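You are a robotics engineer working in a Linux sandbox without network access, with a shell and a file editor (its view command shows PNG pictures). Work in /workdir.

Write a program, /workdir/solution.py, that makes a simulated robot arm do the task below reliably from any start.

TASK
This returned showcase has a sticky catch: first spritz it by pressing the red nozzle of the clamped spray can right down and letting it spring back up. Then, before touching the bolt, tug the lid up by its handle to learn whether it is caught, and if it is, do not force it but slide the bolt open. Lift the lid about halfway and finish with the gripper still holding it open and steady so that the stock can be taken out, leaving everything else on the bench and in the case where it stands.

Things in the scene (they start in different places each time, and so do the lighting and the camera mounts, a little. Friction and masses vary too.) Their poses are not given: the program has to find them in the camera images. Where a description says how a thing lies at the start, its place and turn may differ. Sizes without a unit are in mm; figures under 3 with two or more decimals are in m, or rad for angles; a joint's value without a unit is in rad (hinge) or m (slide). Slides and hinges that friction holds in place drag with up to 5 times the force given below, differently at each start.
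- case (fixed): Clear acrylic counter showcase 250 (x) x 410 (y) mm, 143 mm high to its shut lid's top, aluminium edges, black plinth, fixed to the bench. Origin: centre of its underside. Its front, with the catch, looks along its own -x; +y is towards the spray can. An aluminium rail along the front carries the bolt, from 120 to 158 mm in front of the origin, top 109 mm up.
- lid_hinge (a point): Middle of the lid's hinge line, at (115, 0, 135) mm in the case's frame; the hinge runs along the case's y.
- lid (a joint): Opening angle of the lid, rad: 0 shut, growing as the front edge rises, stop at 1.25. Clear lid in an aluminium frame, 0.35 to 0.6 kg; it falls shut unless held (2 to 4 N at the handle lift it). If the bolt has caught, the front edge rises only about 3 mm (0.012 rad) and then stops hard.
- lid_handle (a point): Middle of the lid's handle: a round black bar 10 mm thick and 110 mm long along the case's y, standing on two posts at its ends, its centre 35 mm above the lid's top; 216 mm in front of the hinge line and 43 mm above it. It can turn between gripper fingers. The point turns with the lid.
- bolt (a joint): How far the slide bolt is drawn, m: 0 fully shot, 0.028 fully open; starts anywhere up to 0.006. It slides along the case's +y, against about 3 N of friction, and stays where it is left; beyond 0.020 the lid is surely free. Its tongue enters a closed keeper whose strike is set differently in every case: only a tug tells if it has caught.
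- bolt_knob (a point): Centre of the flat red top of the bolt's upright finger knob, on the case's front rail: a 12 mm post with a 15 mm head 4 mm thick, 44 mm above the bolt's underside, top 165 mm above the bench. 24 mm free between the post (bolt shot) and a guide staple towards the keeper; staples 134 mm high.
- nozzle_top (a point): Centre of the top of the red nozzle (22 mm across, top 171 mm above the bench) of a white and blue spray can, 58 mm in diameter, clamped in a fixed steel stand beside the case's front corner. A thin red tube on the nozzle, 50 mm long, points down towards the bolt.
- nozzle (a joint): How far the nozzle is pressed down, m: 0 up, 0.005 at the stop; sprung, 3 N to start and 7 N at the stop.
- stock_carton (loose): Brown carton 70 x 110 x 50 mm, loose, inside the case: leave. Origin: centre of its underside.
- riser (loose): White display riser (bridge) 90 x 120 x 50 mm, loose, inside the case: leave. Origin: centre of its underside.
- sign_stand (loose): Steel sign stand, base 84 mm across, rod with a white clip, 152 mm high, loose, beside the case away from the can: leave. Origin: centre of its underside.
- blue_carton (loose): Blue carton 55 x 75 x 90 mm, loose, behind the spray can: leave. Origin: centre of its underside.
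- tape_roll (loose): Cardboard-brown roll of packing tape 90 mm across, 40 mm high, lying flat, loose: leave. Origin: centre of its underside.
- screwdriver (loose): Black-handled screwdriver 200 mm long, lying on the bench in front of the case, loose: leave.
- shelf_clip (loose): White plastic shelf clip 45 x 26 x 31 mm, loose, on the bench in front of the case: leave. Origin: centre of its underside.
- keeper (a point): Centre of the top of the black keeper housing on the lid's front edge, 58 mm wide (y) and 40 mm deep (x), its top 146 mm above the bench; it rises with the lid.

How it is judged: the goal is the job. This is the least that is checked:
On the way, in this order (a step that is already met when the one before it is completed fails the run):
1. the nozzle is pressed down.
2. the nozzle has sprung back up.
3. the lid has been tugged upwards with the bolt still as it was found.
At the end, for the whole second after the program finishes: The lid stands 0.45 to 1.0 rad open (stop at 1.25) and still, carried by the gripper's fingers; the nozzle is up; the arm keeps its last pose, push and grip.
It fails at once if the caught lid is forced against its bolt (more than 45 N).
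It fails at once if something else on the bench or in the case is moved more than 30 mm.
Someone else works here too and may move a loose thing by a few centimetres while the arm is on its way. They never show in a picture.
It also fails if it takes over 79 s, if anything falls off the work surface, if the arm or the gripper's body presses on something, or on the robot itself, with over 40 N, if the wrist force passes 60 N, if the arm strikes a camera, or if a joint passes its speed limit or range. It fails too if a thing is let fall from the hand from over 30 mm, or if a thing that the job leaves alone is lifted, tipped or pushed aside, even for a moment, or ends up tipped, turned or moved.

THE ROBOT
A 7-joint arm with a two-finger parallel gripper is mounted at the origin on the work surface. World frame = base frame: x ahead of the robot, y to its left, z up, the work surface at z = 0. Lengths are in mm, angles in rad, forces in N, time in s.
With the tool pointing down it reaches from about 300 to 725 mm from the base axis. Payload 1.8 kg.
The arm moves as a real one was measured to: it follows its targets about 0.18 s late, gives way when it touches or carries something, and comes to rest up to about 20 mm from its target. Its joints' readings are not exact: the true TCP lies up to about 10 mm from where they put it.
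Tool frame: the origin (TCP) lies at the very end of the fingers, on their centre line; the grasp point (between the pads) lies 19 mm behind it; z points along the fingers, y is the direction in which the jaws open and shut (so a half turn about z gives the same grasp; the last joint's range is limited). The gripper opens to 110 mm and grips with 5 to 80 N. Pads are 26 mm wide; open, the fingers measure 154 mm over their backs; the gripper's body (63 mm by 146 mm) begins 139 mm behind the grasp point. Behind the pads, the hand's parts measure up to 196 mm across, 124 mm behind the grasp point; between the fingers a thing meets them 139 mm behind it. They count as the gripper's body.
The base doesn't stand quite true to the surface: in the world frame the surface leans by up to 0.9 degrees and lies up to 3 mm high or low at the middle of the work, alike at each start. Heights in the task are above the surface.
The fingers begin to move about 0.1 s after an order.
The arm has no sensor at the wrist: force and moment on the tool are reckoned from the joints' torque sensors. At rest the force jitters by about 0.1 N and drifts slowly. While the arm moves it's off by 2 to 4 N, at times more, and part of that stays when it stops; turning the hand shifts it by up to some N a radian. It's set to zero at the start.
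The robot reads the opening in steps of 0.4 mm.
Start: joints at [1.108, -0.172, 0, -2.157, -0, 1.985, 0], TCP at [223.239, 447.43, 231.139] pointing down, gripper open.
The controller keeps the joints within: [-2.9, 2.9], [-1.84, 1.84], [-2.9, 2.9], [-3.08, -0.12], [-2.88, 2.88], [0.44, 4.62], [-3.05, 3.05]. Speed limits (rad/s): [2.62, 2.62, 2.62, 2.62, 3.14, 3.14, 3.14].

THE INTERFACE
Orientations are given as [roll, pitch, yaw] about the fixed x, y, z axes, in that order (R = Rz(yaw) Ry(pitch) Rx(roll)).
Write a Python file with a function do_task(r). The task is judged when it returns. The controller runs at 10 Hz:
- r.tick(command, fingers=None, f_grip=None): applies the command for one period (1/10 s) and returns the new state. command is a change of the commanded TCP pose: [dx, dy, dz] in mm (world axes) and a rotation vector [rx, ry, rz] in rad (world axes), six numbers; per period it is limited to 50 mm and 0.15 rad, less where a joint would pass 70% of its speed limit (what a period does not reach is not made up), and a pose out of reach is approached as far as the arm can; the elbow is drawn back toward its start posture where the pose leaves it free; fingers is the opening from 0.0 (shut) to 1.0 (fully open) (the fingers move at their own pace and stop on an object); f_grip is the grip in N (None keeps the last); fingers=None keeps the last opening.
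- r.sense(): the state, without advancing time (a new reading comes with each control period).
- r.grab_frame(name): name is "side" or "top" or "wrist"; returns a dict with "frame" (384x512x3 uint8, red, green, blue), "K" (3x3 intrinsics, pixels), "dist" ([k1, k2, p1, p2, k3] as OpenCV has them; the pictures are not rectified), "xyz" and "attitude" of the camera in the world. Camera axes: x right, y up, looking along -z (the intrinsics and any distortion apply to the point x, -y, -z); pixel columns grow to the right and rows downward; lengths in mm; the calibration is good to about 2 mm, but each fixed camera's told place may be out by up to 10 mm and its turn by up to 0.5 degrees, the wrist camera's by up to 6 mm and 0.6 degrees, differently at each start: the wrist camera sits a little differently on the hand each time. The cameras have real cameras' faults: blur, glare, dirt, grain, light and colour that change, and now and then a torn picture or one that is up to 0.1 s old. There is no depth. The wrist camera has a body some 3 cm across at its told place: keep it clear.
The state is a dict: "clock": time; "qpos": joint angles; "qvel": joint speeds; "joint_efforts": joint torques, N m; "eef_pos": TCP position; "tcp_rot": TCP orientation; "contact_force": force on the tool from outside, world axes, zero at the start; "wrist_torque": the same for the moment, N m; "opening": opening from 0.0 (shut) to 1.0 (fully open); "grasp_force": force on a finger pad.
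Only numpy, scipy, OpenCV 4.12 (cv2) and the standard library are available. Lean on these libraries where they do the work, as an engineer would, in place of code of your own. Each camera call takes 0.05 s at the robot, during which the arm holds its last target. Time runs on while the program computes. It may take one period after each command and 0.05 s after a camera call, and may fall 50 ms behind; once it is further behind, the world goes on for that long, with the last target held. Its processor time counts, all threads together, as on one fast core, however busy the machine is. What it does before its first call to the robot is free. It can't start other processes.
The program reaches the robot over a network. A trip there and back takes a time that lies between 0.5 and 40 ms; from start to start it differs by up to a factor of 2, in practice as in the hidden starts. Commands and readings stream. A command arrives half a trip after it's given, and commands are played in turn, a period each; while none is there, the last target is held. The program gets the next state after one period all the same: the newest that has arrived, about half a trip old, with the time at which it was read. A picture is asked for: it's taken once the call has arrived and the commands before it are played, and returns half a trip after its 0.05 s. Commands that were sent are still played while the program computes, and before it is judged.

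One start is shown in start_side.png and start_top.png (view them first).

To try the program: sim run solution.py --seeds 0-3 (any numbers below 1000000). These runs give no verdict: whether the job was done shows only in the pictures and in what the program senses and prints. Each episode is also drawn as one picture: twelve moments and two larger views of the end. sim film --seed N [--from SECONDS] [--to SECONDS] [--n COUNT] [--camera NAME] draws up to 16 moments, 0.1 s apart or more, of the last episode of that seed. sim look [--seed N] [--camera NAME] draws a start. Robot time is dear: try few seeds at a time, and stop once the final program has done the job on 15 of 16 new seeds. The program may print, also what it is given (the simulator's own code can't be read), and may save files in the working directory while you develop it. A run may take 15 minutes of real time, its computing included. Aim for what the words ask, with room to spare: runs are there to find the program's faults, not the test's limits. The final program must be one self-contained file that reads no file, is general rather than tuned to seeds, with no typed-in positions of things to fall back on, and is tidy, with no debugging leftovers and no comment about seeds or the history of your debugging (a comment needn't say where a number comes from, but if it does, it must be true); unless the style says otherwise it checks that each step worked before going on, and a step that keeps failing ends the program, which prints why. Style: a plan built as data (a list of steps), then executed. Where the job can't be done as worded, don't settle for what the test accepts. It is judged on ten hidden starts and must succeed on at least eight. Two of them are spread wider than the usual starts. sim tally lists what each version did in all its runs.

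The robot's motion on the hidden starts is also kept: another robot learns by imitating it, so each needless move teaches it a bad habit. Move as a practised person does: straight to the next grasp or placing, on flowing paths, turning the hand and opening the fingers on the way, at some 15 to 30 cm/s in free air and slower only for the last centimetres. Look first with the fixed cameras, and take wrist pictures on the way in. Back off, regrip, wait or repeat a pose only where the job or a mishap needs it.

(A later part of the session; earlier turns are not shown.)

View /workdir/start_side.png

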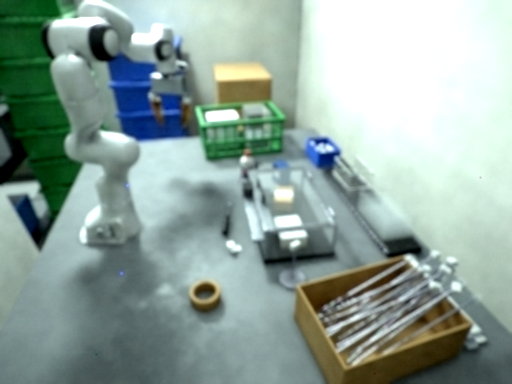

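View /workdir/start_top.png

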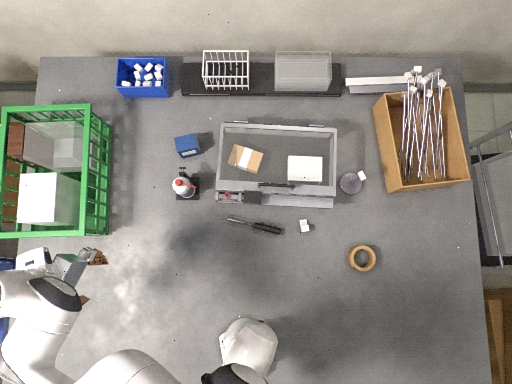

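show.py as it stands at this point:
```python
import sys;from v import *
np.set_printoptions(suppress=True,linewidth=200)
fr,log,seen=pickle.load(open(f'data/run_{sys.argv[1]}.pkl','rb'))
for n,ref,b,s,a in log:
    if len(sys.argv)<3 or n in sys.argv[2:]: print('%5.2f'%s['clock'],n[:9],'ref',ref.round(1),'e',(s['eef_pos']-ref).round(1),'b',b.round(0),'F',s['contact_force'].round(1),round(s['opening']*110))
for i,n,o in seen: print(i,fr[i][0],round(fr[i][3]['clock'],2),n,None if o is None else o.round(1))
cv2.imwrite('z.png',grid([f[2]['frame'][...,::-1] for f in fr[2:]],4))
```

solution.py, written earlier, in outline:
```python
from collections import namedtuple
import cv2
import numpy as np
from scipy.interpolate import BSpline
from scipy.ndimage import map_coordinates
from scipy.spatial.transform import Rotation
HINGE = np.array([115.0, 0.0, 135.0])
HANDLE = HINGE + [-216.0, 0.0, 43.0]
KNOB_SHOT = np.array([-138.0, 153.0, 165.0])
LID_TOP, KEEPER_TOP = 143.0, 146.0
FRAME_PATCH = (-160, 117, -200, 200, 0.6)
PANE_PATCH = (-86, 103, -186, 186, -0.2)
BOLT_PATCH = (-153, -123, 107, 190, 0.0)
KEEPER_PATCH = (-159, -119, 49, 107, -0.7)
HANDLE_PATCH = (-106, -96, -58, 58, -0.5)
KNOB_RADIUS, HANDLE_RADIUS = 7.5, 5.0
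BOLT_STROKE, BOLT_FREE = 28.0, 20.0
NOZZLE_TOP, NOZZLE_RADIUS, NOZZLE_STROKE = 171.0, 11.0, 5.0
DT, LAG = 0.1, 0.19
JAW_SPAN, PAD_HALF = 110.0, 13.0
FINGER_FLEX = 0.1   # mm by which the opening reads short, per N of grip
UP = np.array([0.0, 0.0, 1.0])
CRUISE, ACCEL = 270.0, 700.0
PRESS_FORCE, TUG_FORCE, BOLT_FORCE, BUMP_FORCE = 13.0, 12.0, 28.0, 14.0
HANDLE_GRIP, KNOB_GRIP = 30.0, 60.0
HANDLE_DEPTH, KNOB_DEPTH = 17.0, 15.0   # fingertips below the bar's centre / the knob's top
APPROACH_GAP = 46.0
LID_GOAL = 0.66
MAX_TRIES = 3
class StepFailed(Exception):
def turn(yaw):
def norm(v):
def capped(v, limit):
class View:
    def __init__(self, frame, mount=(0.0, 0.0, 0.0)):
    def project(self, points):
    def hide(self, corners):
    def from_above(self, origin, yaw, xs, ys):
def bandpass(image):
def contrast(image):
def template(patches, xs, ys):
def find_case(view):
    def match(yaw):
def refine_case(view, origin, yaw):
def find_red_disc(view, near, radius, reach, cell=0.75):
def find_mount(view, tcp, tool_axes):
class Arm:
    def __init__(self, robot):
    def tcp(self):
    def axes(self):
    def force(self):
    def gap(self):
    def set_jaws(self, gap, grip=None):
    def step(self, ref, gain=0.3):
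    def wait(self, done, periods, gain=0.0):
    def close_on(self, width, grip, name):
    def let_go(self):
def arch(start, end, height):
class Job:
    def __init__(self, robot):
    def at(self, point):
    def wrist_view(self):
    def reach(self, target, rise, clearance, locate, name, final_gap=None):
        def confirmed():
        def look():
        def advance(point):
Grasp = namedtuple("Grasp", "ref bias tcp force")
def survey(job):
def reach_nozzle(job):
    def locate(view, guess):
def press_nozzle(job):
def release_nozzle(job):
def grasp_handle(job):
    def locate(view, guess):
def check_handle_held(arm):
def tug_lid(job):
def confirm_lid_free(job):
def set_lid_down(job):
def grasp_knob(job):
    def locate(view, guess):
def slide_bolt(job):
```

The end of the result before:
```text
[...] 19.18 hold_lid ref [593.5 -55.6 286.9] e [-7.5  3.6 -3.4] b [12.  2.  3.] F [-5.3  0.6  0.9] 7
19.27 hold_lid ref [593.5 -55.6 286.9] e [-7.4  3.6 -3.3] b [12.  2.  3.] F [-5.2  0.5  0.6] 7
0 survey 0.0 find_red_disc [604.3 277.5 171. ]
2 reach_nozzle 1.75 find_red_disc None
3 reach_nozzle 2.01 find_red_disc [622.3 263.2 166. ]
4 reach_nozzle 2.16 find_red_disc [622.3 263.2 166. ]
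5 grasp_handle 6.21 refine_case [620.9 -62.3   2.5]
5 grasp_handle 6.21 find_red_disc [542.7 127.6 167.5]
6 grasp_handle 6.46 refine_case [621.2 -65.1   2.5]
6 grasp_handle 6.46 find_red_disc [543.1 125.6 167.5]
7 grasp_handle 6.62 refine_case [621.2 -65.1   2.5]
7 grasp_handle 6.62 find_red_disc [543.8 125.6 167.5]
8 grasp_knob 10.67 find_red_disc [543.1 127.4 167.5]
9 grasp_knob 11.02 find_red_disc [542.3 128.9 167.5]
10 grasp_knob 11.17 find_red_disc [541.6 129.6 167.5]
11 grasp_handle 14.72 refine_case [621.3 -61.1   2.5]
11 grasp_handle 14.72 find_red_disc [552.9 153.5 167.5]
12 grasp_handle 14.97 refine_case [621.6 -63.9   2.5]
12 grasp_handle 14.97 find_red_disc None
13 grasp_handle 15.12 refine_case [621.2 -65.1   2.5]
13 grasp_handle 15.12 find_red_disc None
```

```bash
cd /workdir; python3 show.py 309841 slide_bolt | grep slide; python3 show.py 314870 reach_nozzle press_nozzle grasp_handle | tail -n +14
```

View /workdir/z.png

View /workdir/pics/film_13_3.png

```text
12.32 slide_bol ref [511.1  99.1 152.8] e [-1.8 -2.5 -3.4] b [ 4.  4. -2.] F [-1.5  0.3  0.2] 9
12.42 slide_bol ref [512.3 103.4 152.8] e [-3.1 -6.6 -3.4] b [ 4.  4. -2.] F [-1.5 -2.  -0.2] 9
12.52 slide_bol ref [513.5 107.8 152.8] e [ -4.4 -10.8  -3.4] b [ 4.  4. -1.] F [-0.6 -3.9 -0.4] 9
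12.62 slide_bol ref [514.8 112.1 152.8] e [ -5.6 -15.1  -3.4] b [ 4.  4. -1.] F [-0.4 -5.1 -0.4] 9
12.72 slide_bol ref [516.  116.4 152.8] e [ -6.9 -19.3  -3.4] b [ 4.  4. -1.] F [-0.2 -6.2 -0.9] 9
12.82 slide_bol ref [517.3 120.7 152.8] e [ -8.  -23.5  -3.4] b [ 4.  4. -1.] F [-0.6 -7.6 -0.4] 9
12.92 slide_bol ref [518.5 125.1 152.8] e [ -9.1 -27.8  -3.4] b [ 4.  4. -0.] F [-2.6 -9.9  0.9] 9
13.02 slide_bol ref [519.7 129.4 152.8] e [-10.2 -31.7  -3.4] b [ 4.  4. -0.] F [ -2.5 -10.9   0.7] 9
13.12 slide_bol ref [521.  133.7 152.8] e [-10.9 -34.1  -3.4] b [ 4.  4. -0.] F [ -3.5 -10.8   1.2] 9
13.22 slide_bol ref [522.2 138.  152.8] e [-11.1 -35.   -3.5] b [ 4.  4. -0.] F [ -4.  -11.4   0.8] 9
13.32 slide_bol ref [523.5 142.4 152.8] e [-11.1 -35.   -3.5] b [ 4.  4. -0.] F [ -5.7 -12.1   1.3] 9
13.42 slide_bol ref [524.7 146.7 152.8] e [-11.  -34.7  -3.6] b [4. 4. 0.] F [ -6.5 -10.3   1.5] 9
13.52 slide_bol ref [525.9 151.  152.8] e [-10.9 -34.3  -3.6] b [4. 4. 0.] F [ -6.3 -10.1   1.9] 9
13.62 slide_bol ref [524.8 147.2 152.8] e [ -8.5 -25.9  -3.6] b [4. 4. 0.] F [ -5.2 -11.1   1.3] 9
13.72 slide_bol ref [523.7 143.3 152.8] e [ -7.2 -21.6  -3.6] b [4. 4. 0.] F [ -5.3 -11.7   0.7] 9
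13.82 slide_bol ref [522.6 139.5 152.8] e [ -6.1 -17.9  -3.7] b [4. 4. 0.] F [-5.6 -9.7  1.7] 9
13.92 slide_bol ref [521.5 135.6 152.8] e [ -4.9 -14.2  -3.7] b [4. 4. 0.] F [-6.3 -7.8  2. ] 9
14.02 slide_bol ref [520.4 131.8 152.8] e [ -3.8 -10.4  -3.7] b [4. 4. 0.] F [-6.5 -6.1  2.3] 9
14.12 slide_bol ref [520.4 131.8 152.8] e [ -3.8 -10.5  -3.7] b [4. 4. 0.] F [-6.7 -5.3  2.5] 9
14.22 slide_bol ref [520.4 131.8 152.8] e [-3.9 -7.8 -3.4] b [4. 4. 0.] F [-1.8 -0.9 -0.6] 34
 1.56 reach_noz ref [484.  234.3 236. ] e [-46.3  26.8   1.1] b [-2. -4.  4.] F [-1.4  0.5 -1.3] 110
 1.66 reach_noz ref [504.9 217.2 236. ] e [-46.3  25.8   2.2] b [-1. -3.  3.] F [-1.   0.8 -1.3] 110
 1.76 reach_noz ref [522.1 203.  236. ] e [-41.6  21.8   2.5] b [-0. -3.  3.] F [-0.4 -0.3 -0.3] 110
 1.91 reach_noz ref [535.9 191.8 235. ] e [-25.8   9.9   2.4] b [ 0. -2.  3.] F [-0.2 -1.3 -1.2] 110
 2.01 reach_noz ref [544.6 184.7 227.1] e [-21.    7.3   8.5] b [ 1. -1.  3.] F [-0.1 -0.9 -1.9] 110
 2.16 reach_noz ref [550.4 186.6 215.8] e [-12.4  -3.7  14.6] b [2. 1. 3.] F [-0.3 -1.7 -0.2] 110
 2.31 reach_noz ref [552.6 187.9 206.6] e [-8.9 -7.8 14.2] b [2. 2. 3.] F [-0.7 -1.3 -0.8] 110
 2.41 reach_noz ref [553.5 188.4 199.3] e [-9.1 -7.  14.4] b [4. 3. 2.] F [ 0.2 -1.5 -0.8] 84
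 2.51 reach_noz ref [553.8 188.7 193.4] e [-8.6 -4.3 12.8] b [5. 4. 2.] F [-0.4 -0.9 -1.3] 44
 2.61 reach_noz ref [553.9 188.7 188.7] e [-7.2 -1.6 10.1] b [7. 5. 2.] F [-0.2  0.2 -0.5] 8
 2.71 reach_noz ref [554.  188.8 185. ] e [-5.3  0.   7.3] b [9. 6. 2.] F [-1.4 -0.6 -1.9] 1
 2.81 reach_noz ref [554.  188.8 185. ] e [-3.4  0.6  2.1] b [11.  6.  2.] F [-0.2 -1.7 -0.9] 0
 2.91 reach_noz ref [554.  188.8 185. ] e [-1.6  0.5 -1.1] b [12.  5.  2.] F [-0.1 -1.3 -0.9] 0
 3.01 press_noz ref [554.  188.8 181.5] e [0.1 0.2 1.6] b [12.  5.  3.] F [ 0.1 -1.1 -1.4] 0
 3.11 press_noz ref [554.  188.8 178. ] e [1.5 0.1 5.2] b [12.  5.  3.] F [ 0.3 -0.7 -1.4] 0
 3.21 press_noz ref [554.  188.8 174.5] e [2.3 0.1 7.7] b [12.  5.  3.] F [ 0.2 -1.1 -0.7] 0
 3.31 press_noz ref [554.  188.8 171. ] e [3.1 0.4 9.3] b [11.  5.  3.] F [-0.8 -1.3 -0.6] 0
 3.41 press_noz ref [554.  188.8 167.5] e [4.  1.  9.9] b [10.  5.  3.] F [-1.  -1.4 -1. ] 0
 3.51 press_noz ref [554.  188.8 164. ] e [ 4.6  1.4 10.4] b [9. 5. 3.] F [-0.8 -2.1  2.3] 0
 3.61 press_noz ref [554.  188.8 160.5] e [ 4.6  1.4 12.9] b [8. 4. 3.] F [-1.6 -1.4  3.3] 0
 3.71 press_noz ref [554.  188.8 157. ] e [ 4.6  1.4 15.8] b [8. 4. 3.] F [-2.3 -1.7  3.8] 0
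 3.81 press_noz ref [554.  188.8 153.5] e [ 4.6  1.4 17.8] b [8. 4. 3.] F [-2.  -1.1  5.1] 0
 3.91 press_noz ref [554.  188.8 150. ] e [ 4.6  1.4 19.6] b [8. 4. 3.] F [-2.5 -1.2  7.6] 0
 4.01 press_noz ref [554.  188.8 146.5] e [ 4.7  1.5 22.7] b [8. 4. 3.] F [-3.4 -1.7 11.1] 0
 4.11 press_noz ref [554.  188.8 143. ] e [ 4.7  1.5 26.1] b [8. 4. 3.] F [-4.  -2.  12.5] 0
 4.21 press_noz ref [554.  188.8 143. ] e [ 4.8  1.5 25.9] b [8. 4. 3.] F [-4.7 -2.2 14.8] 0
 4.91 grasp_han ref [553.8 188.2 198. ] e [  9.3   6.5 -17.5] b [8. 4. 3.] F [-1.2 -0.2 -1.9] 0
 5.01 grasp_han ref [551.7 181.1 209.4] e [ 12.6  15.3 -24.1] b [7. 3. 3.] F [-0.6 -0.3 -2.8] 26
 5.11 grasp_han ref [545.7 161.6 212.9] e [ 18.1  33.7 -20.9] b [5. 2. 4.] F [ 0.6  0.6 -1.7] 43
 5.21 grasp_han ref [537.9 135.8 212.9] e [ 24.6  51.4 -12.3] b [5. 2. 5.] F [-0.8  2.2 -2.1] 46
 5.31 grasp_han ref [530.  109.9 212.9] e [31.2 59.9 -4.2] b [4. 1. 5.] F [0.6 2.  0.1] 46
 5.41 grasp_han ref [522.1  84.1 212.9] e [35.4 59.4  0.3] b [3. 1. 5.] F [ 0.5  0.1 -0.8] 46
 5.51 grasp_han ref [514.3  58.3 212.9] e [35.7 54.5  1.9] b [3. 1. 5.] F [ 0.6  0.6 -2.1] 46
 5.61 grasp_han ref [506.4  32.5 212.9] e [33.4 49.7  2.2] b [2. 0. 5.] F [ 0.6 -1.  -1.8] 46
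 5.71 grasp_han ref [498.5   6.6 212.9] e [30.2 47.1  2.3] b [1. 0. 5.] F [ 1.2  0.1 -0.7] 46
 5.81 grasp_han ref [490.6 -19.2 212.9] e [27.  46.3  2.4] b [0. 0. 5.] F [ 0.5 -0.1 -0.3] 46
 5.91 grasp_han ref [482.8 -45.  212.9] e [24.1 46.3  2.5] b [-1.  1.  5.] F [-1.4  0.1 -2.5] 46
 6.01 grasp_han ref [475.6 -68.5 212.9] e [20.8 44.2  2.6] b [-1.  1.  4.] F [-0.6  1.  -0.9] 46
 6.17 grasp_han ref [473.  -82.7 212.9] e [ 8.5 21.7  2.6] b [-2.  1.  4.] F [-0.2 -1.9  0.1] 46
 6.27 grasp_han ref [469.7 -95.4 209.7] e [ 5.4 20.9  6.1] b [-3.  1.  4.] F [ 0.1 -0.6 -0.8] 46
 6.42 grasp_han ref [ 467.1 -107.1  199.1] e [ 0.8 19.1 14.9] b [-3.  1.  3.] F [-0.5 -0.5 -0.1] 46
 6.52 grasp_han ref [ 466.6 -109.8  189.1] e [-1.2 14.8 21. ] b [-3.  1.  3.] F [-0.3  0.3  0. ] 46
 6.67 grasp_han ref [ 466.2 -111.5  181.1] e [-4.4  8.  17.7] b [-2. -1.  1.] F [-0.3 -0.8  0.2] 46
 6.77 grasp_han ref [ 466.1 -112.2  174.6] e [-6.1  5.7 16.7] b [-1. -2.  0.] F [-0.2 -0.5 -0.3] 46
 6.87 grasp_han ref [ 466.  -112.5  169.5] e [-6.3  3.5 14.4] b [ 1. -3. -1.] F [-1.2 -0.5 -1. ] 46
 6.97 grasp_han ref [ 466.  -112.6  165.4] e [-5.9  1.  11.2] b [ 3. -3. -2.] F [-1.3 -0.3 -1.2] 46
 7.07 grasp_han ref [ 466.  -112.7  163.9] e [-5.  -1.3  6.1] b [ 4. -3. -3.] F [-0.5 -1.4 -0.4] 46
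 7.17 grasp_han ref [ 466.  -112.7  163.9] e [-3.8 -3.   1. ] b [ 6. -3. -3.] F [-0.1 -1.1 -1.1] 46
 7.27 grasp_han ref [ 466.  -112.7  163.9] e [-2.8 -3.7 -2.4] b [ 7. -2. -3.] F [-0.1 -1.1 -1. ] 46
 7.37 grasp_han ref [ 466.  -112.7  163.9] e [-2.2 -3.2 -4. ] b [ 8. -1. -2.] F [-0.6 -0.9 -1.3] 46
 7.47 grasp_han ref [ 466.  -112.7  163.9] e [-1.8 -2.  -4.2] b [ 9. -0. -1.] F [-1.1 -0.9 -1.7] 46
 7.57 grasp_han ref [ 466.  -112.7  163.9] e [-1.4 -0.8 -4. ] b [9. 1. 0.] F [-0.2 -1.4 -1.6] 46
 7.67 grasp_han ref [ 466.  -112.7  163.9] e [-1.1  0.2 -3.8] b [10.  1.  1.] F [-0.1 -0.9 -0.9] 46
 7.77 grasp_han ref [ 466.  -112.7  163.9] e [-0.5  0.8 -3.3] b [10.  1.  3.] F [-0.4 -0.9 -1.7] 46
 7.87 grasp_han ref [ 466.  -112.7  163.9] e [ 0.4  0.9 -2.5] b [10.  0.  4.] F [-0.1 -0.8 -1.6] 46
 7.97 grasp_han ref [ 466.  -112.7  163.9] e [ 1.3  0.6 -1.5] b [10.  0.  4.] F [ 0.1 -0.7 -1.6] 20
 8.07 grasp_han ref [ 466.  -112.7  163.9] e [-0.4  1.1 -1.3] b [10.  0.  4.] F [-0.7 -0.6 -3.7] 7
 8.17 grasp_han ref [ 466.  -112.7  163.9] e [-0.4  1.1 -1.4] b [10.  0.  4.] F [-1.  -0.6 -2.9] 7
13.32 grasp_han ref [493.   90.3 159.9] e [ -3.1  -2.7 -10. ] b [5. 4. 0.] F [-0.7  0.3 -2.1] 45
13.43 grasp_han ref [492.9  89.6 173.9] e [ -1.4   1.5 -22.1] b [6. 5. 1.] F [-1.  -0.5 -2.2] 46
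13.53 grasp_han ref [492.4  85.9 194.6] e [  3.    6.5 -37.9] b [6. 5. 1.] F [-0.1  0.4 -3. ] 46
13.62 grasp_han ref [490.2  68.8 212.9] e [  8.   23.  -45.8] b [6. 4. 2.] F [ 0.4  1.  -3. ] 46
13.72 grasp_han ref [486.6  42.1 212.9] e [ 13.1  44.5 -29.2] b [5. 4. 3.] F [-0.6  1.1 -2.9] 46
13.82 grasp_han ref [483.   15.3 212.9] e [ 17.4  57.5 -12.6] b [5. 4. 3.] F [1.  1.7 0.4] 46
13.93 grasp_han ref [479.5 -11.5 212.9] e [19.9 60.8 -2. ] b [4. 4. 4.] F [0.3 1.7 0.7] 46
14.03 grasp_han ref [475.9 -38.2 212.9] e [21.7 58.2  3. ] b [3. 3. 4.] F [-1.3  0.6 -0.6] 46
14.12 grasp_han ref [472.4 -64.6 212.9] e [22.  53.6  3.4] b [3. 3. 4.] F [-0.3 -0.2 -1.2] 46
14.28 grasp_han ref [471.3 -77.9 212.9] e [15.4 25.6  0.8] b [2. 2. 4.] F [-0.8 -2.2 -2.5] 46
14.38 grasp_han ref [469.9 -91.3 211.7] e [13.  22.4  0.9] b [0. 2. 4.] F [ 0.1 -2.  -1.4] 46
14.53 grasp_han ref [ 469.1 -101.5  203.4] e [ 9.6 17.4  8. ] b [-1.  2.  4.] F [-1.1  0.2 -0.7] 46
14.63 grasp_han ref [ 469.3 -101.9  192.5] e [ 6.2 12.  16.8] b [-3.  2.  4.] F [-1.5 -0.2 -1.7] 46
14.78 grasp_han ref [ 469.1 -102.7  183.8] e [-1.6  7.1 17.1] b [-4.  0.  4.] F [-0.7 -1.6 -1.5] 46
14.88 grasp_han ref [ 469.1 -103.   176.8] e [-4.6  6.2 17.5] b [-4. -1.  3.] F [-0.5 -0.2 -0.4] 46
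14.98 grasp_han ref [ 469.1 -103.1  171.3] e [-6.3  5.4 16.1] b [-3. -3.  1.] F [-1.2 -0.6 -0.6] 46
15.08 grasp_han ref [ 469.1 -103.2  166.8] e [-7.3  4.2 13.7] b [-1. -4.  0.] F [-1.4 -1.6 -1.6] 46
15.18 grasp_han ref [ 469.1 -103.2  163.9] e [-7.3  2.6 10.1] b [ 1. -5. -1.] F [ 0.1 -0.4 -0.6] 46
15.28 grasp_han ref [ 469.1 -103.2  163.9] e [-6.5  0.7  4.6] b [ 3. -6. -2.] F [-0.4 -0.1 -0.7] 46
15.38 grasp_han ref [ 469.  -103.2  163.9] e [-5.3 -1.   0.5] b [ 5. -6. -2.] F [-0.  -0.7 -0.8] 46
15.48 grasp_han ref [ 469.  -103.2  163.9] e [-4.4 -2.1 -2.2] b [ 6. -5. -2.] F [ 0.2 -1.  -1.8] 46
15.58 grasp_han ref [ 469.  -103.2  163.9] e [-3.7 -2.3 -3.7] b [ 7. -5. -2.] F [-0.1 -0.7 -1.7] 46
15.68 grasp_han ref [ 469.  -103.2  163.9] e [-3.3 -1.9 -4.2] b [ 9. -4. -1.] F [ 0.6 -0.5 -0.9] 46
15.78 grasp_han ref [ 469.  -103.2  163.9] e [-2.8 -1.1 -3.9] b [10. -4.  1.] F [ 1.2 -0.8 -0.8] 46
15.88 grasp_han ref [ 469.  -103.2  163.9] e [-1.7 -0.6 -3. ] b [10. -3.  2.] F [ 0.1 -1.  -0.9] 46
15.98 grasp_han ref [ 469.  -103.2  163.9] e [-0.2 -0.4 -1.8] b [11. -3.  3.] F [ 0.2 -1.5 -0.3] 46
16.08 grasp_han ref [ 469.  -103.2  163.9] e [ 1.2 -0.4 -0.5] b [11. -3.  3.] F [-0.2 -1.1 -2.5] 46
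16.18 grasp_han ref [ 469.  -103.2  163.9] e [ 2.1 -0.6  0.4] b [11. -3.  3.] F [-0.6 -1.3 -1.3] 20
16.28 grasp_han ref [ 469.  -103.2  163.9] e [-0.6  0.1  0.1] b [11. -3.  3.] F [-2.7  0.3  1. ] 7
16.38 grasp_han ref [ 469.  -103.2  163.9] e [-0.6  0.1  0.1] b [11. -3.  3.] F [-3.1  0.6  1.1] 7
0 survey 0.0 find_red_disc [545.  184.3 171. ]
2 reach_nozzle 1.76 find_red_disc None
3 reach_nozzle 2.01 find_red_disc [554.  188.1 166. ]
4 reach_nozzle 2.16 find_red_disc [554.  188.8 166. ]
5 grasp_handle 6.01 refine_case [ 565.1 -130.4    2.9]
5 grasp_handle 6.01 find_red_disc [482.4  50.  167.9]
6 grasp_handle 6.27 refine_case [ 562.4 -142.7    2.9]
6 grasp_handle 6.27 find_red_disc [482.7  49.  167.9]
7 grasp_handle 6.52 refine_case [ 562.  -143.9    2.9]
7 grasp_handle 6.52 find_red_disc [483.1  48.5 167.9]
8 grasp_knob 10.57 find_red_disc [482.   50.4 167.9]
9 grasp_knob 10.92 find_red_disc [480.5  51.9 167.9]
10 grasp_knob 11.07 find_red_disc [480.5  51.9 167.9]
11 grasp_handle 14.12 refine_case [ 565.1 -130.4    2.9]
11 grasp_handle 14.12 find_red_disc [489.9  74.  167.9]
12 grasp_handle 14.38 refine_case [ 565.5 -133.2    2.9]
12 grasp_handle 14.38 find_red_disc [491.1  72.7 167.9]
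13 grasp_handle 14.63 refine_case [ 565.1 -134.4    2.9]
13 grasp_handle 14.63 find_red_disc None
```

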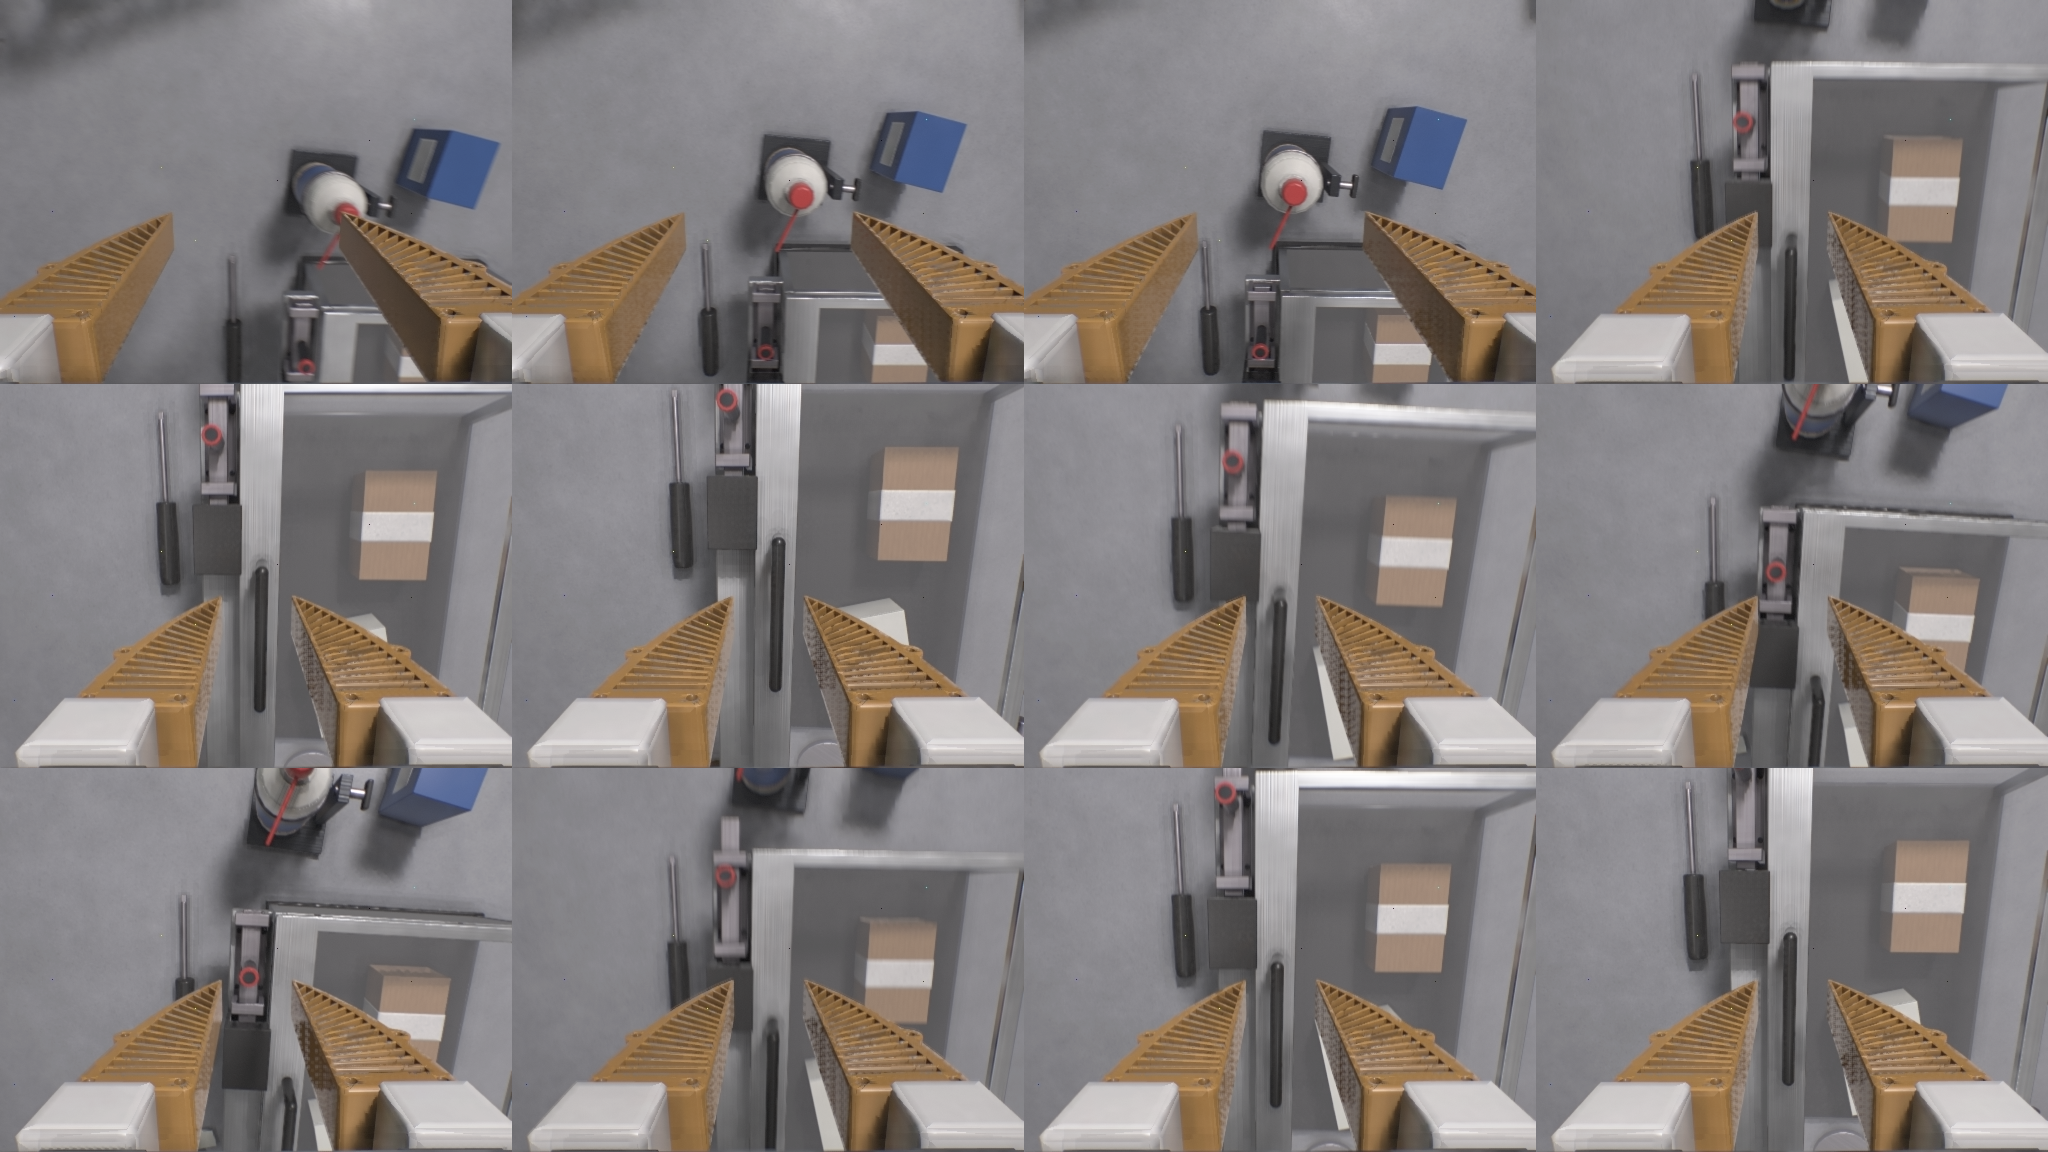

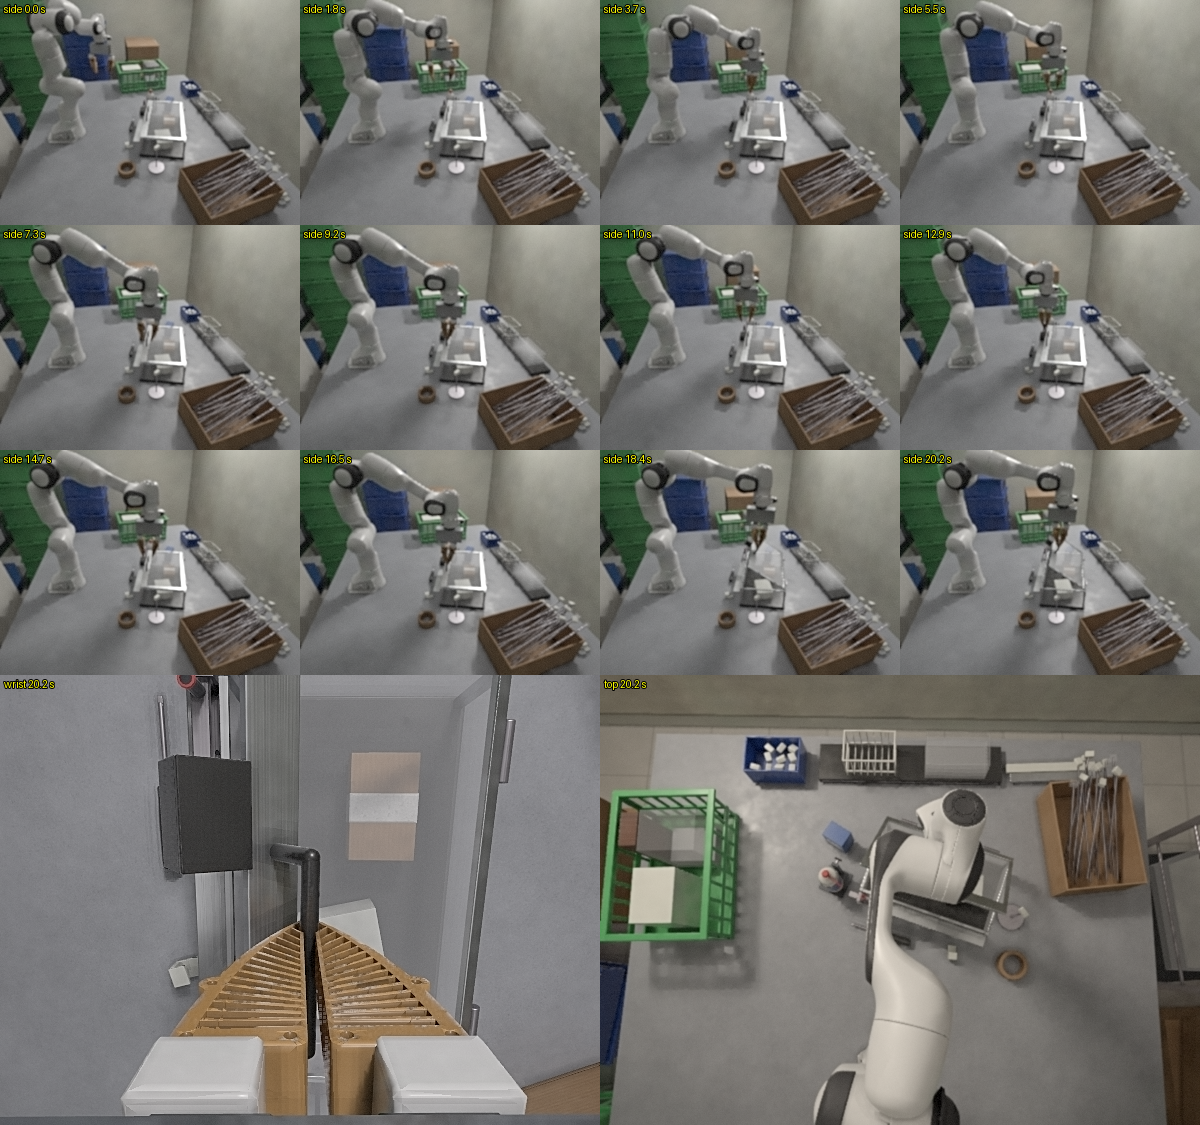

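```bash
cd /workdir; cat > ident.py <<'E'
import pickle,glob,numpy as np
from scipy.spatial.transform import Rotation as Rot
from scipy.optimize import least_squares
np.set_printoptions(suppress=True,linewidth=200,precision=4)
DH=[(0,333,0),(0,0,-1),(0,316,1),(82.5,0,1),(-82.5,384,-1),(0,0,1),(88,0,1)]
def fk(q,L=0):
    T=np.eye(4);A=[]
    for (a,d,al),t in zip(DH,q):
        ca,sa=(1,0) if al==0 else (0,al);c,s=np.cos(t),np.sin(t)
        T=T@np.array([[c,-s,0,a],[s*ca,c*ca,-sa,-sa*d],[s*sa,c*sa,ca,ca*d],[0,0,0,1]]);A.append(T)
    p=T[:3,3]+T[:3,2]*L;A=np.array(A);z=A[:,:3,2]
    return p,T[:3,:3],np.vstack([np.cross(z,p-A[:,:3,3]).T,z.T])
q0=np.array([1.108,-.16889,0,-2.15619,0,1.98543,0]);L=fk(q0)[0][2]-230
def ik(q,p,R):
    for i in range(3):
        pp,RR,J=fk(q,L);W=np.diag([1e-3]*3+[1]*3);Ji=np.linalg.pinv(W@J)
        q=q+Ji@W@np.r_[p-pp,Rot.from_matrix(R@RR.T).as_rotvec()]
    return q
if __name__=='__main__':
    print(L,fk(q0,L)[:2]);runs=[]
    for f in glob.glob('data/run_*'):
        fr,log,_=pickle.load(open(f,'rb'));p,R,_=fk(q0,L);rows=[]
        for n,ref,b,s,a in log:
            p=p+a[0][:3];R=Rot.from_rotvec(a[0][3:]).as_matrix()@R
            free=(n in('reach_nozzle',) or (n.startswith('grasp') and s['opening']>.3))
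            rows.append((s['clock'],s['qpos'],s['qvel'],ik(s['qpos'],p,R),free))
        runs.append(rows)
    for r in runs[0][:90:2]: print(round(r[0],2),r[4],((r[3]-r[1])*1000).round(),(r[2]*1000).round())
    X=np.array([r[3]-r[1] for R_ in runs for r in R_ if r[4]]);V=np.array([r[2] for R_ in runs for r in R_ if r[4]])
    for j in range(7):
        m=abs(V[:,j])>.006;A=np.c_[V[m,j],np.sign(V[m,j]),np.ones(m.sum())];c=np.linalg.lstsq(A,X[m,j],rcond=None)[0];print(j,c,np.std(A@c-X[m,j]).round(4))
E
python3 ident.py
```

```text
348.3004956091104 (array([223.2738, 447.4995, 230.0006]), array([[ 0.4465,  0.8948, -0.0008],
       [ 0.8948, -0.4465, -0.0017],
       [-0.0019,  0.    , -1.    ]]))
0.25 True [ -1.  -2.  -8.   9.  -2. -11. -55.] [ 1.  0. -0. -0.  2.  0. -1.]
0.45 True [ -26.    6.  -44.   24.   -9.  -18. -122.] [ -18.    1. -122.    3.   -2.   -3. -428.]
0.65 True [ -44.   34.  -63.   54.  -15.  -24. -134.] [-215.   12. -297.   54.  -27.   -2. -642.]
0.85 True [ -39.   66.  -55.   84.  -11.  -31. -115.] [-283.  137. -295.  179.   -5.    0. -624.]
1.05 True [ -36.   89.  -49.  110.   -1.  -41. -104.] [-265.  255. -216.  278.   -0.    1. -520.]
1.25 True [ -39.  107.  -46.  137.   18.  -56. -106.] [-278.  339. -166.  376.   -1.  -32. -474.]
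1.45 True [ -45.  124.  -41.  164.   40.  -68. -108.] [-314.  402. -124.  483.   80.  -99. -472.]
1.65 True [ -53.  143.  -32.  196.   49.  -81. -103.] [-349.  471.  -70.  597.  136. -153. -450.]
1.91 True [-38. 109.  -8. 160.  34. -74. -58.] [-271.  427.   -3.  540.   94. -142. -259.]
2.16 True [-26.  71.   1.  79.  25. -27. -40.] [-134.  289.    1.  294.   48.  -13. -119.]
2.41 True [-21.  43.   3.  38.  22.   3. -35.] [-127.  158.   70.   68.    3.   -0.  -66.]
2.61 True [-13.  28.   5.  24.  18.  21. -25.] [-123.   96.   90.   -1.   -0.   52.  -32.]
2.81 True [ -9.  25.   5.  34.  12.  10. -20.] [-83.  60.  91.   6.   0.  56.  -1.]
3.01 True [ -8.  22.   3.  39.   7.   3. -18.] [-70.  34.  82.  59.   0.   1.   0.]
3.21 False [ -7.  21.   1.  20.   2.  18. -18.] [-72.  19.  69.  17.  -1.   2.   0.]
3.41 False [ -4.  15.   0.   3.  -3.  29. -17.] [-69.  50.  65.   0.  -1.  53.  -0.]
3.61 False [ -1.   3.  -1. -16.  -8.  38. -16.] [-57.  29.  61.   0.  -2.   8.  -0.]
3.81 False [  1.  -2.  -2. -38. -10.  56. -15.] [-49.  -1.  56. -21. -18.  24.   1.]
4.01 False [  1.   3.  -2. -40. -11.  61. -13.] [-41.  -4.  52. -40. -20.  56.  -0.]
4.21 False [  2.   8.  -2. -49. -11.  75. -11.] [-39.  -2.  47.  -1. -17.   3.  -1.]
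4.41 False [  2.  12.  -3. -52. -11.  80.  -9.] [-36. -16.  44. -25. -16.  23.   1.]
4.61 False [  2.   2.  -4. -26. -13.  43.  -5.] [-32.  -4.  40.   1. -20.  -0.   0.]
4.81 False [  2.  -7.  -4.   1. -14.   7.  -2.] [-27. -14.  37.  -1. -21.  -2.  -0.]
5.01 False [  1.  -7.  -5.  29. -14. -30.   0.] [-26. -44.  30.  26. -32.  23.  -1.]
5.21 False [ -2. -37.  -6.  16. -13. -60.  -4.] [-32.  -7.  24. 110. -20. -95.  -0.]
5.41 True [ -26. -138.  -19. -153.  -14.    7.  -52.] [-114. -230.    0.  -93.  -44. -102.  -45.]
5.61 True [ -35. -175.  -26. -230.  -17.   53.  -73.] [-283. -526.  -38. -650.  -30.    0. -306.]
5.81 True [ -31. -165.  -27. -220.  -23.   76.  -71.] [-252. -568. -122. -753.  -33.  124. -361.]
6.01 True [ -32. -147.  -30. -187.  -28.   69.  -71.] [-229. -514. -135. -673.  -57.  140. -353.]
6.21 True [ -32. -124.  -32. -148.  -30.   58.  -69.] [-244. -444. -153. -549.  -75.   96. -369.]
6.46 True [-25. -39. -28. -68. -20.  61. -63.] [-175. -212. -101. -251.  -38.   72. -277.]
6.77 True [ -3.  15.  -4. -31.  -9.  67. -22.] [ -82.   28.   -4. -137.   -0.  177.  -91.]
6.97 True [ -1.  28.  -3. -19.  -2.  64. -19.] [-19. 122.   1. -91.   1. 216. -32.]
7.17 True [ -0.  23.  -2.  -9.   4.  50. -19.] [-62. 149.  48. -26.  -1. 157. -19.]
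7.37 True [  0.   6.  -0.   1.   6.  26. -16.] [-64.  77.  69.   0.   0.  60.  -3.]
7.57 True [  1.   1.   0.   8.   6.  16. -14.] [-55.   3.  67.  -2.  -0.   7.  -1.]
7.77 True [  0.   0.   0.  14.   6.   8. -13.] [-52.  -1.  61.  14.  -1.  -1.   1.]
7.97 True [ -0.  -2.  -0.  15.   6.   2. -12.] [-51.   0.  52.  27.  -0.  -0.  -1.]
8.17 False [ -0.  -3.  -1.  10.   6.  -0. -12.] [-49.   2.  49.  13.   0.  -0.   0.]
8.37 False [ -1.  -2.  -1.  10.   3.  11. -12.] [-48.  -0.  47.  -1.   2.   1.   0.]
8.57 False [ -0. -10.  -1.  20.   2.  -6. -12.] [-40.  -0.  43.   0.   1.  -0.   1.]
8.77 False [ -0. -16.  -0.  30.   1. -24. -11.] [-40.   0.  38.   3.   1.  -3.   1.]
8.97 False [ -0. -22.  -0.  36.   1. -35. -11.] [-37. -14.  36.  51.  -1. -63.  -1.]
9.17 False [ -0. -28.  -0.  46.   1. -50. -11.] [-34.   1.  31.   5.   3.  -5.   0.]
9.37 False [ -0. -17.  -0.  27.   2. -20. -12.] [-30.   2.  31.   1.  -1.  -0.  -0.]
0 [ 0.1542 -0.0022  0.0022] 0.0091
1 [ 0.275   0.0088 -0.0077] 0.017
2 [ 0.169   0.001  -0.0085] 0.0087
3 [ 0.282   0.0112 -0.0002] 0.0259
4 [ 0.2519  0.0106 -0.0004] 0.0061
5 [0.1628 0.0284 0.0002] 0.0187
6 [0.175  0.019  0.0034] 0.0136
```

```bash
cd /workdir; cat > sur.py <<'E'
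from ident import *
import solution as S
# joint model: m qdd = (qc-q) - tau qd - d sign(qd)
def adv(q,v,a,b,T,P):
    tau,d,m=P;n=int(round(T/.01))
    for i in range(n):
        u=np.clip((i+1-(n-10))/10,0,1);e=a+(b-a)*u-q
        w=m*v/.01+e;v=np.sign(w)*np.maximum(abs(w)-d,0)/(m/.01+tau);q=q+v*.01
    return q,v
if __name__=='__main__':
    segs=[]
    for f in glob.glob('data/run_*'):
        fr,log,_=pickle.load(open(f,'rb'));p,R,_=fk(q0,L);cur=[]
        for n,ref,b,s,a in log:
            p=p+a[0][:3];R=Rot.from_rotvec(a[0][3:]).as_matrix()@R
            if n=='reach_nozzle' or (n.startswith('grasp') and s['opening']>.15): cur.append((s['clock'],s['qpos'],s['qvel'],ik(s['qpos']+.15*s['qvel'],p,R)))
            else:
                if len(cur)>8: segs.append(cur)
                cur=[]
    def res(x):
        P=x.reshape(3,7);o=[]
        for c in segs:
            q,v=c[0][1:3]
            for a,b in zip(c,c[1:]): q,v=adv(q,v,a[3],b[3],b[0]-a[0],P);o.append(q-b[1])
        return np.array(o).ravel()
    x0=np.repeat([.17,.01,.005],7);N=len(res(x0))
    r=least_squares(res,x0,bounds=(0,1),x_scale=x0,jac_sparsity=np.tile(np.eye(7),(N//7,3)),max_nfev=40)
    print(r.x.reshape(3,7),r.fun.reshape(-1,7).std(0));np.save('P.npy',r.x.reshape(3,7))
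E
python3 sur.py
cat > tune.py <<'E'
from sur import *
import itertools
P=np.load('P.npy')
class Rb:
    def __init__(s): s.q=s.qc=q0.copy();s.v=q0*0;s.p,s.R,_=fk(q0,L);s.t=0;s.x=0
    def sense(s):
        p,R,_=fk(s.q,L);return dict(clock=s.t,qpos=s.q,eef_pos=p,tcp_rot=Rot.from_matrix(R).as_euler('xyz'),contact_force=np.zeros(3),opening=1)
    def tick(s,c,*a):
        s.p=s.p+c[:3];s.R=Rot.from_rotvec(c[3:]).as_matrix()@s.R;n=ik(s.qc+.03*(q0-s.qc),s.p,s.R)
        s.q,s.v=adv(s.q,s.v,s.qc,n,.1+s.x,P);s.qc=n;s.t+=.1+s.x;s.x=0;return s.sense()
def trial(kp,ki,lag,v0,n=6):
    class A(S.Arm):
        err=np.zeros(3)
        def step(self,ref,gain=1.):
            pace=S.norm(ref-self.ref)/.1;self.ref=np.array(ref,float)
            shift=S.capped(self.ref+self.bias+kp*self.err-self.sent,45.);tw=np.clip(.35*(self.yaw_goal-self.yaw),-.1,.1)
            self.state=self.robot.tick(np.r_[shift,0,0,tw]);self.sent=self.sent+shift;self.yaw+=tw
            self.trail=self.trail[-5:]+[(self.state['clock'],*self.ref)];t,*co=np.transpose(self.trail)
            e=S.capped(np.array([np.interp(t[-1]-lag,t,c) for c in co])-self.tcp,8.)/(1+(pace/v0)**2)*gain
            self.err=e;self.bias=self.bias+ki*e
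    S.Arm,old=A,S.Arm;g=np.random.default_rng(0);E=[];T=[];G=[]
    for i in range(n):
        r=Rb();j=S.Job(r);j.origin=np.array([g.uniform(520,620),g.uniform(-200,80),0]);j.yaw=g.uniform(-.4,.3);a=j.arm;a.yaw_goal=j.yaw+np.pi/2
        j.wrist_view=lambda:setattr(r,'x',.05);off=np.r_[g.uniform(-15,15,2),0]
        try:
            t=j.at([-100,305,171]);j.reach(t+off,14,65,lambda *a:t,'n')
            while a.tcp[2]>173:a.step(a.ref-3.5*S.UP,np.array([1,1,0]))
            E.append(((a.tcp-t)@S.turn(j.yaw))[:2])
            for p,d,c in[(S.HANDLE,17,32),(S.KNOB_SHOT,15,38),(S.HANDLE,17,32)]:
                t=j.at(p);j.reach(t,-d,c,lambda *a:t,'h');a.step(a.ref,0);G.append(S.norm(a.tcp-t+d*S.UP))
        except S.StepFailed: r.t=20
        T.append(r.t)
    S.Arm=old;E=np.array(E);return kp,ki,lag,v0,E.mean(0).round(1),abs(E).max(0).round(1),np.mean(T).round(2),np.mean(G).round(1)
if __name__=='__main__':
    from multiprocessing import Pool
    for o in Pool(4).starmap(trial,itertools.product([0,.5,1],[.2,.3,.45],[.19,.23],[200])):print(*o)
E
OMP_NUM_THREADS=1 python3 tune.py
```

```text
[[0.1746 0.3064 0.1947 0.3079 0.2526 0.1359 0.1782]
 [0.0009 0.0027 0.     0.0077 0.011  0.0351 0.0174]
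 [0.0161 0.0262 0.0158 0.0312 0.0074 0.0229 0.0158]] [0.0041 0.0078 0.0033 0.0092 0.003  0.0091 0.0057]
0 0.2 0.19 200 [-1.6 -0.7] [2.7 2.6] 16.65 3.9
0 0.2 0.23 200 [-0.6 -0.2] [2.  2.4] 16.95 2.9
0 0.3 0.19 200 [-3.4 -1.6] [4.3 2.3] 20.0 5.9
0 0.3 0.23 200 [-1.4 -1. ] [2.8 2.3] 18.38 3.4
0 0.45 0.19 200 [-6.2 -4.3] [11.   6.6] 18.82 4.9
0 0.45 0.23 200 [-1.3 -1.8] [7.6 3.3] 18.7 3.9
0.5 0.2 0.19 200 [-3.4 -2.3] [4.4 3.2] 10.25 3.6
0.5 0.2 0.23 200 [-2.4 -1.4] [4.2 2.9] 10.4 2.7
0.5 0.3 0.19 200 [-4.  -2.6] [5.9 3.5] 11.12 3.2
0.5 0.3 0.23 200 [-3.3 -1.5] [5.9 3.5] 10.42 3.5
0.5 0.45 0.19 200 [-3.  -3.4] [5.1 6. ] 14.63 4.0
0.5 0.45 0.23 200 [-2.  -2.1] [7.1 4.6] 13.15 3.5
1 0.2 0.19 200 [-4.9 -3. ] [6.  3.9] 10.03 3.3
1 0.2 0.23 200 [-4.3 -2.4] [6.1 4.1] 10.1 4.0
1 0.3 0.19 200 [-5.5 -3.1] [6.6 4.4] 10.08 3.8
1 0.3 0.23 200 [-4.2 -2.5] [6.5 3.2] 10.32 4.0
1 0.45 0.19 200 [-5.2 -4.2] [7.4 7.2] 11.45 4.4
1 0.45 0.23 200 [-4.  -2.9] [7.6 4.6] 12.37 4.4
```

```bash
cd /workdir; python3 - <<'E'
s=open('tune.py').read()
s=s.replace("e=S.capped(np.array([np.interp(t[-1]-lag,t,c) for c in co])-self.tcp,8.)/(1+(pace/v0)**2)*gain","""d1,d2=[np.array([np.interp(t[-1]-l,t,c) for c in co]) for l in(lag,v0)];u=np.cross(S.UP,self.ref);u/=S.norm(u)
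            e=S.capped(d1+u*((d2-d1)@u)-self.tcp,8.)/(1+(pace/200)**2)*gain""").replace("[0,.5,1],[.2,.3,.45],[.19,.23],[200]","[.3,.6,.9],[.13,.2,.28],[.26,.30],[.16]")
open('tune.py','w').write(s)
E
OMP_NUM_THREADS=1 python3 tune.py
```

```text
0.3 0.13 0.26 0.16 [-0.4 -0.9] [1.5 2.5] 15.08 2.6
0.3 0.13 0.3 0.16 [ 1.  -0.1] [1.3 1.6] 16.87 3.6
0.3 0.2 0.26 0.16 [-1.  -1.1] [3.1 2.7] 12.15 2.3
0.3 0.2 0.3 0.16 [1.7 0.5] [5.2 4.2] 12.9 3.0
0.3 0.28 0.26 0.16 [-1.5 -1. ] [3.6 2.5] 12.03 2.5
0.3 0.28 0.3 0.16 [0.5 0.3] [3.1 4.4] 12.55 2.8
0.6 0.13 0.26 0.16 [-0.9 -1.8] [1.7 3.4] 10.22 2.5
0.6 0.13 0.3 0.16 [ 0.4 -1.2] [1.5 2.8] 10.53 2.9
0.6 0.2 0.26 0.16 [-1.2 -1.7] [3.6 3.5] 10.22 2.8
0.6 0.2 0.3 0.16 [ 0.3 -0.5] [2.6 3.7] 10.62 2.9
0.6 0.28 0.26 0.16 [-1.8 -1.6] [4.3 3.8] 10.47 3.1
0.6 0.28 0.3 0.16 [0.4 0.1] [3.7 4.2] 10.65 2.6
0.9 0.13 0.26 0.16 [-1.5 -2.2] [4.6 3.8] 10.17 3.0
0.9 0.13 0.3 0.16 [-0.8 -1.7] [3.4 3.5] 10.45 3.2
0.9 0.2 0.26 0.16 [-2.1 -2.3] [5.2 4.3] 10.13 3.1
0.9 0.2 0.3 0.16 [-0.5 -0.7] [5.  4.3] 10.5 3.0
0.9 0.28 0.26 0.16 [-3.1 -2.1] [6.  4.4] 10.2 3.5
0.9 0.28 0.3 0.16 [-0.2 -0.3] [5.7 4.6] 10.52 3.2
```

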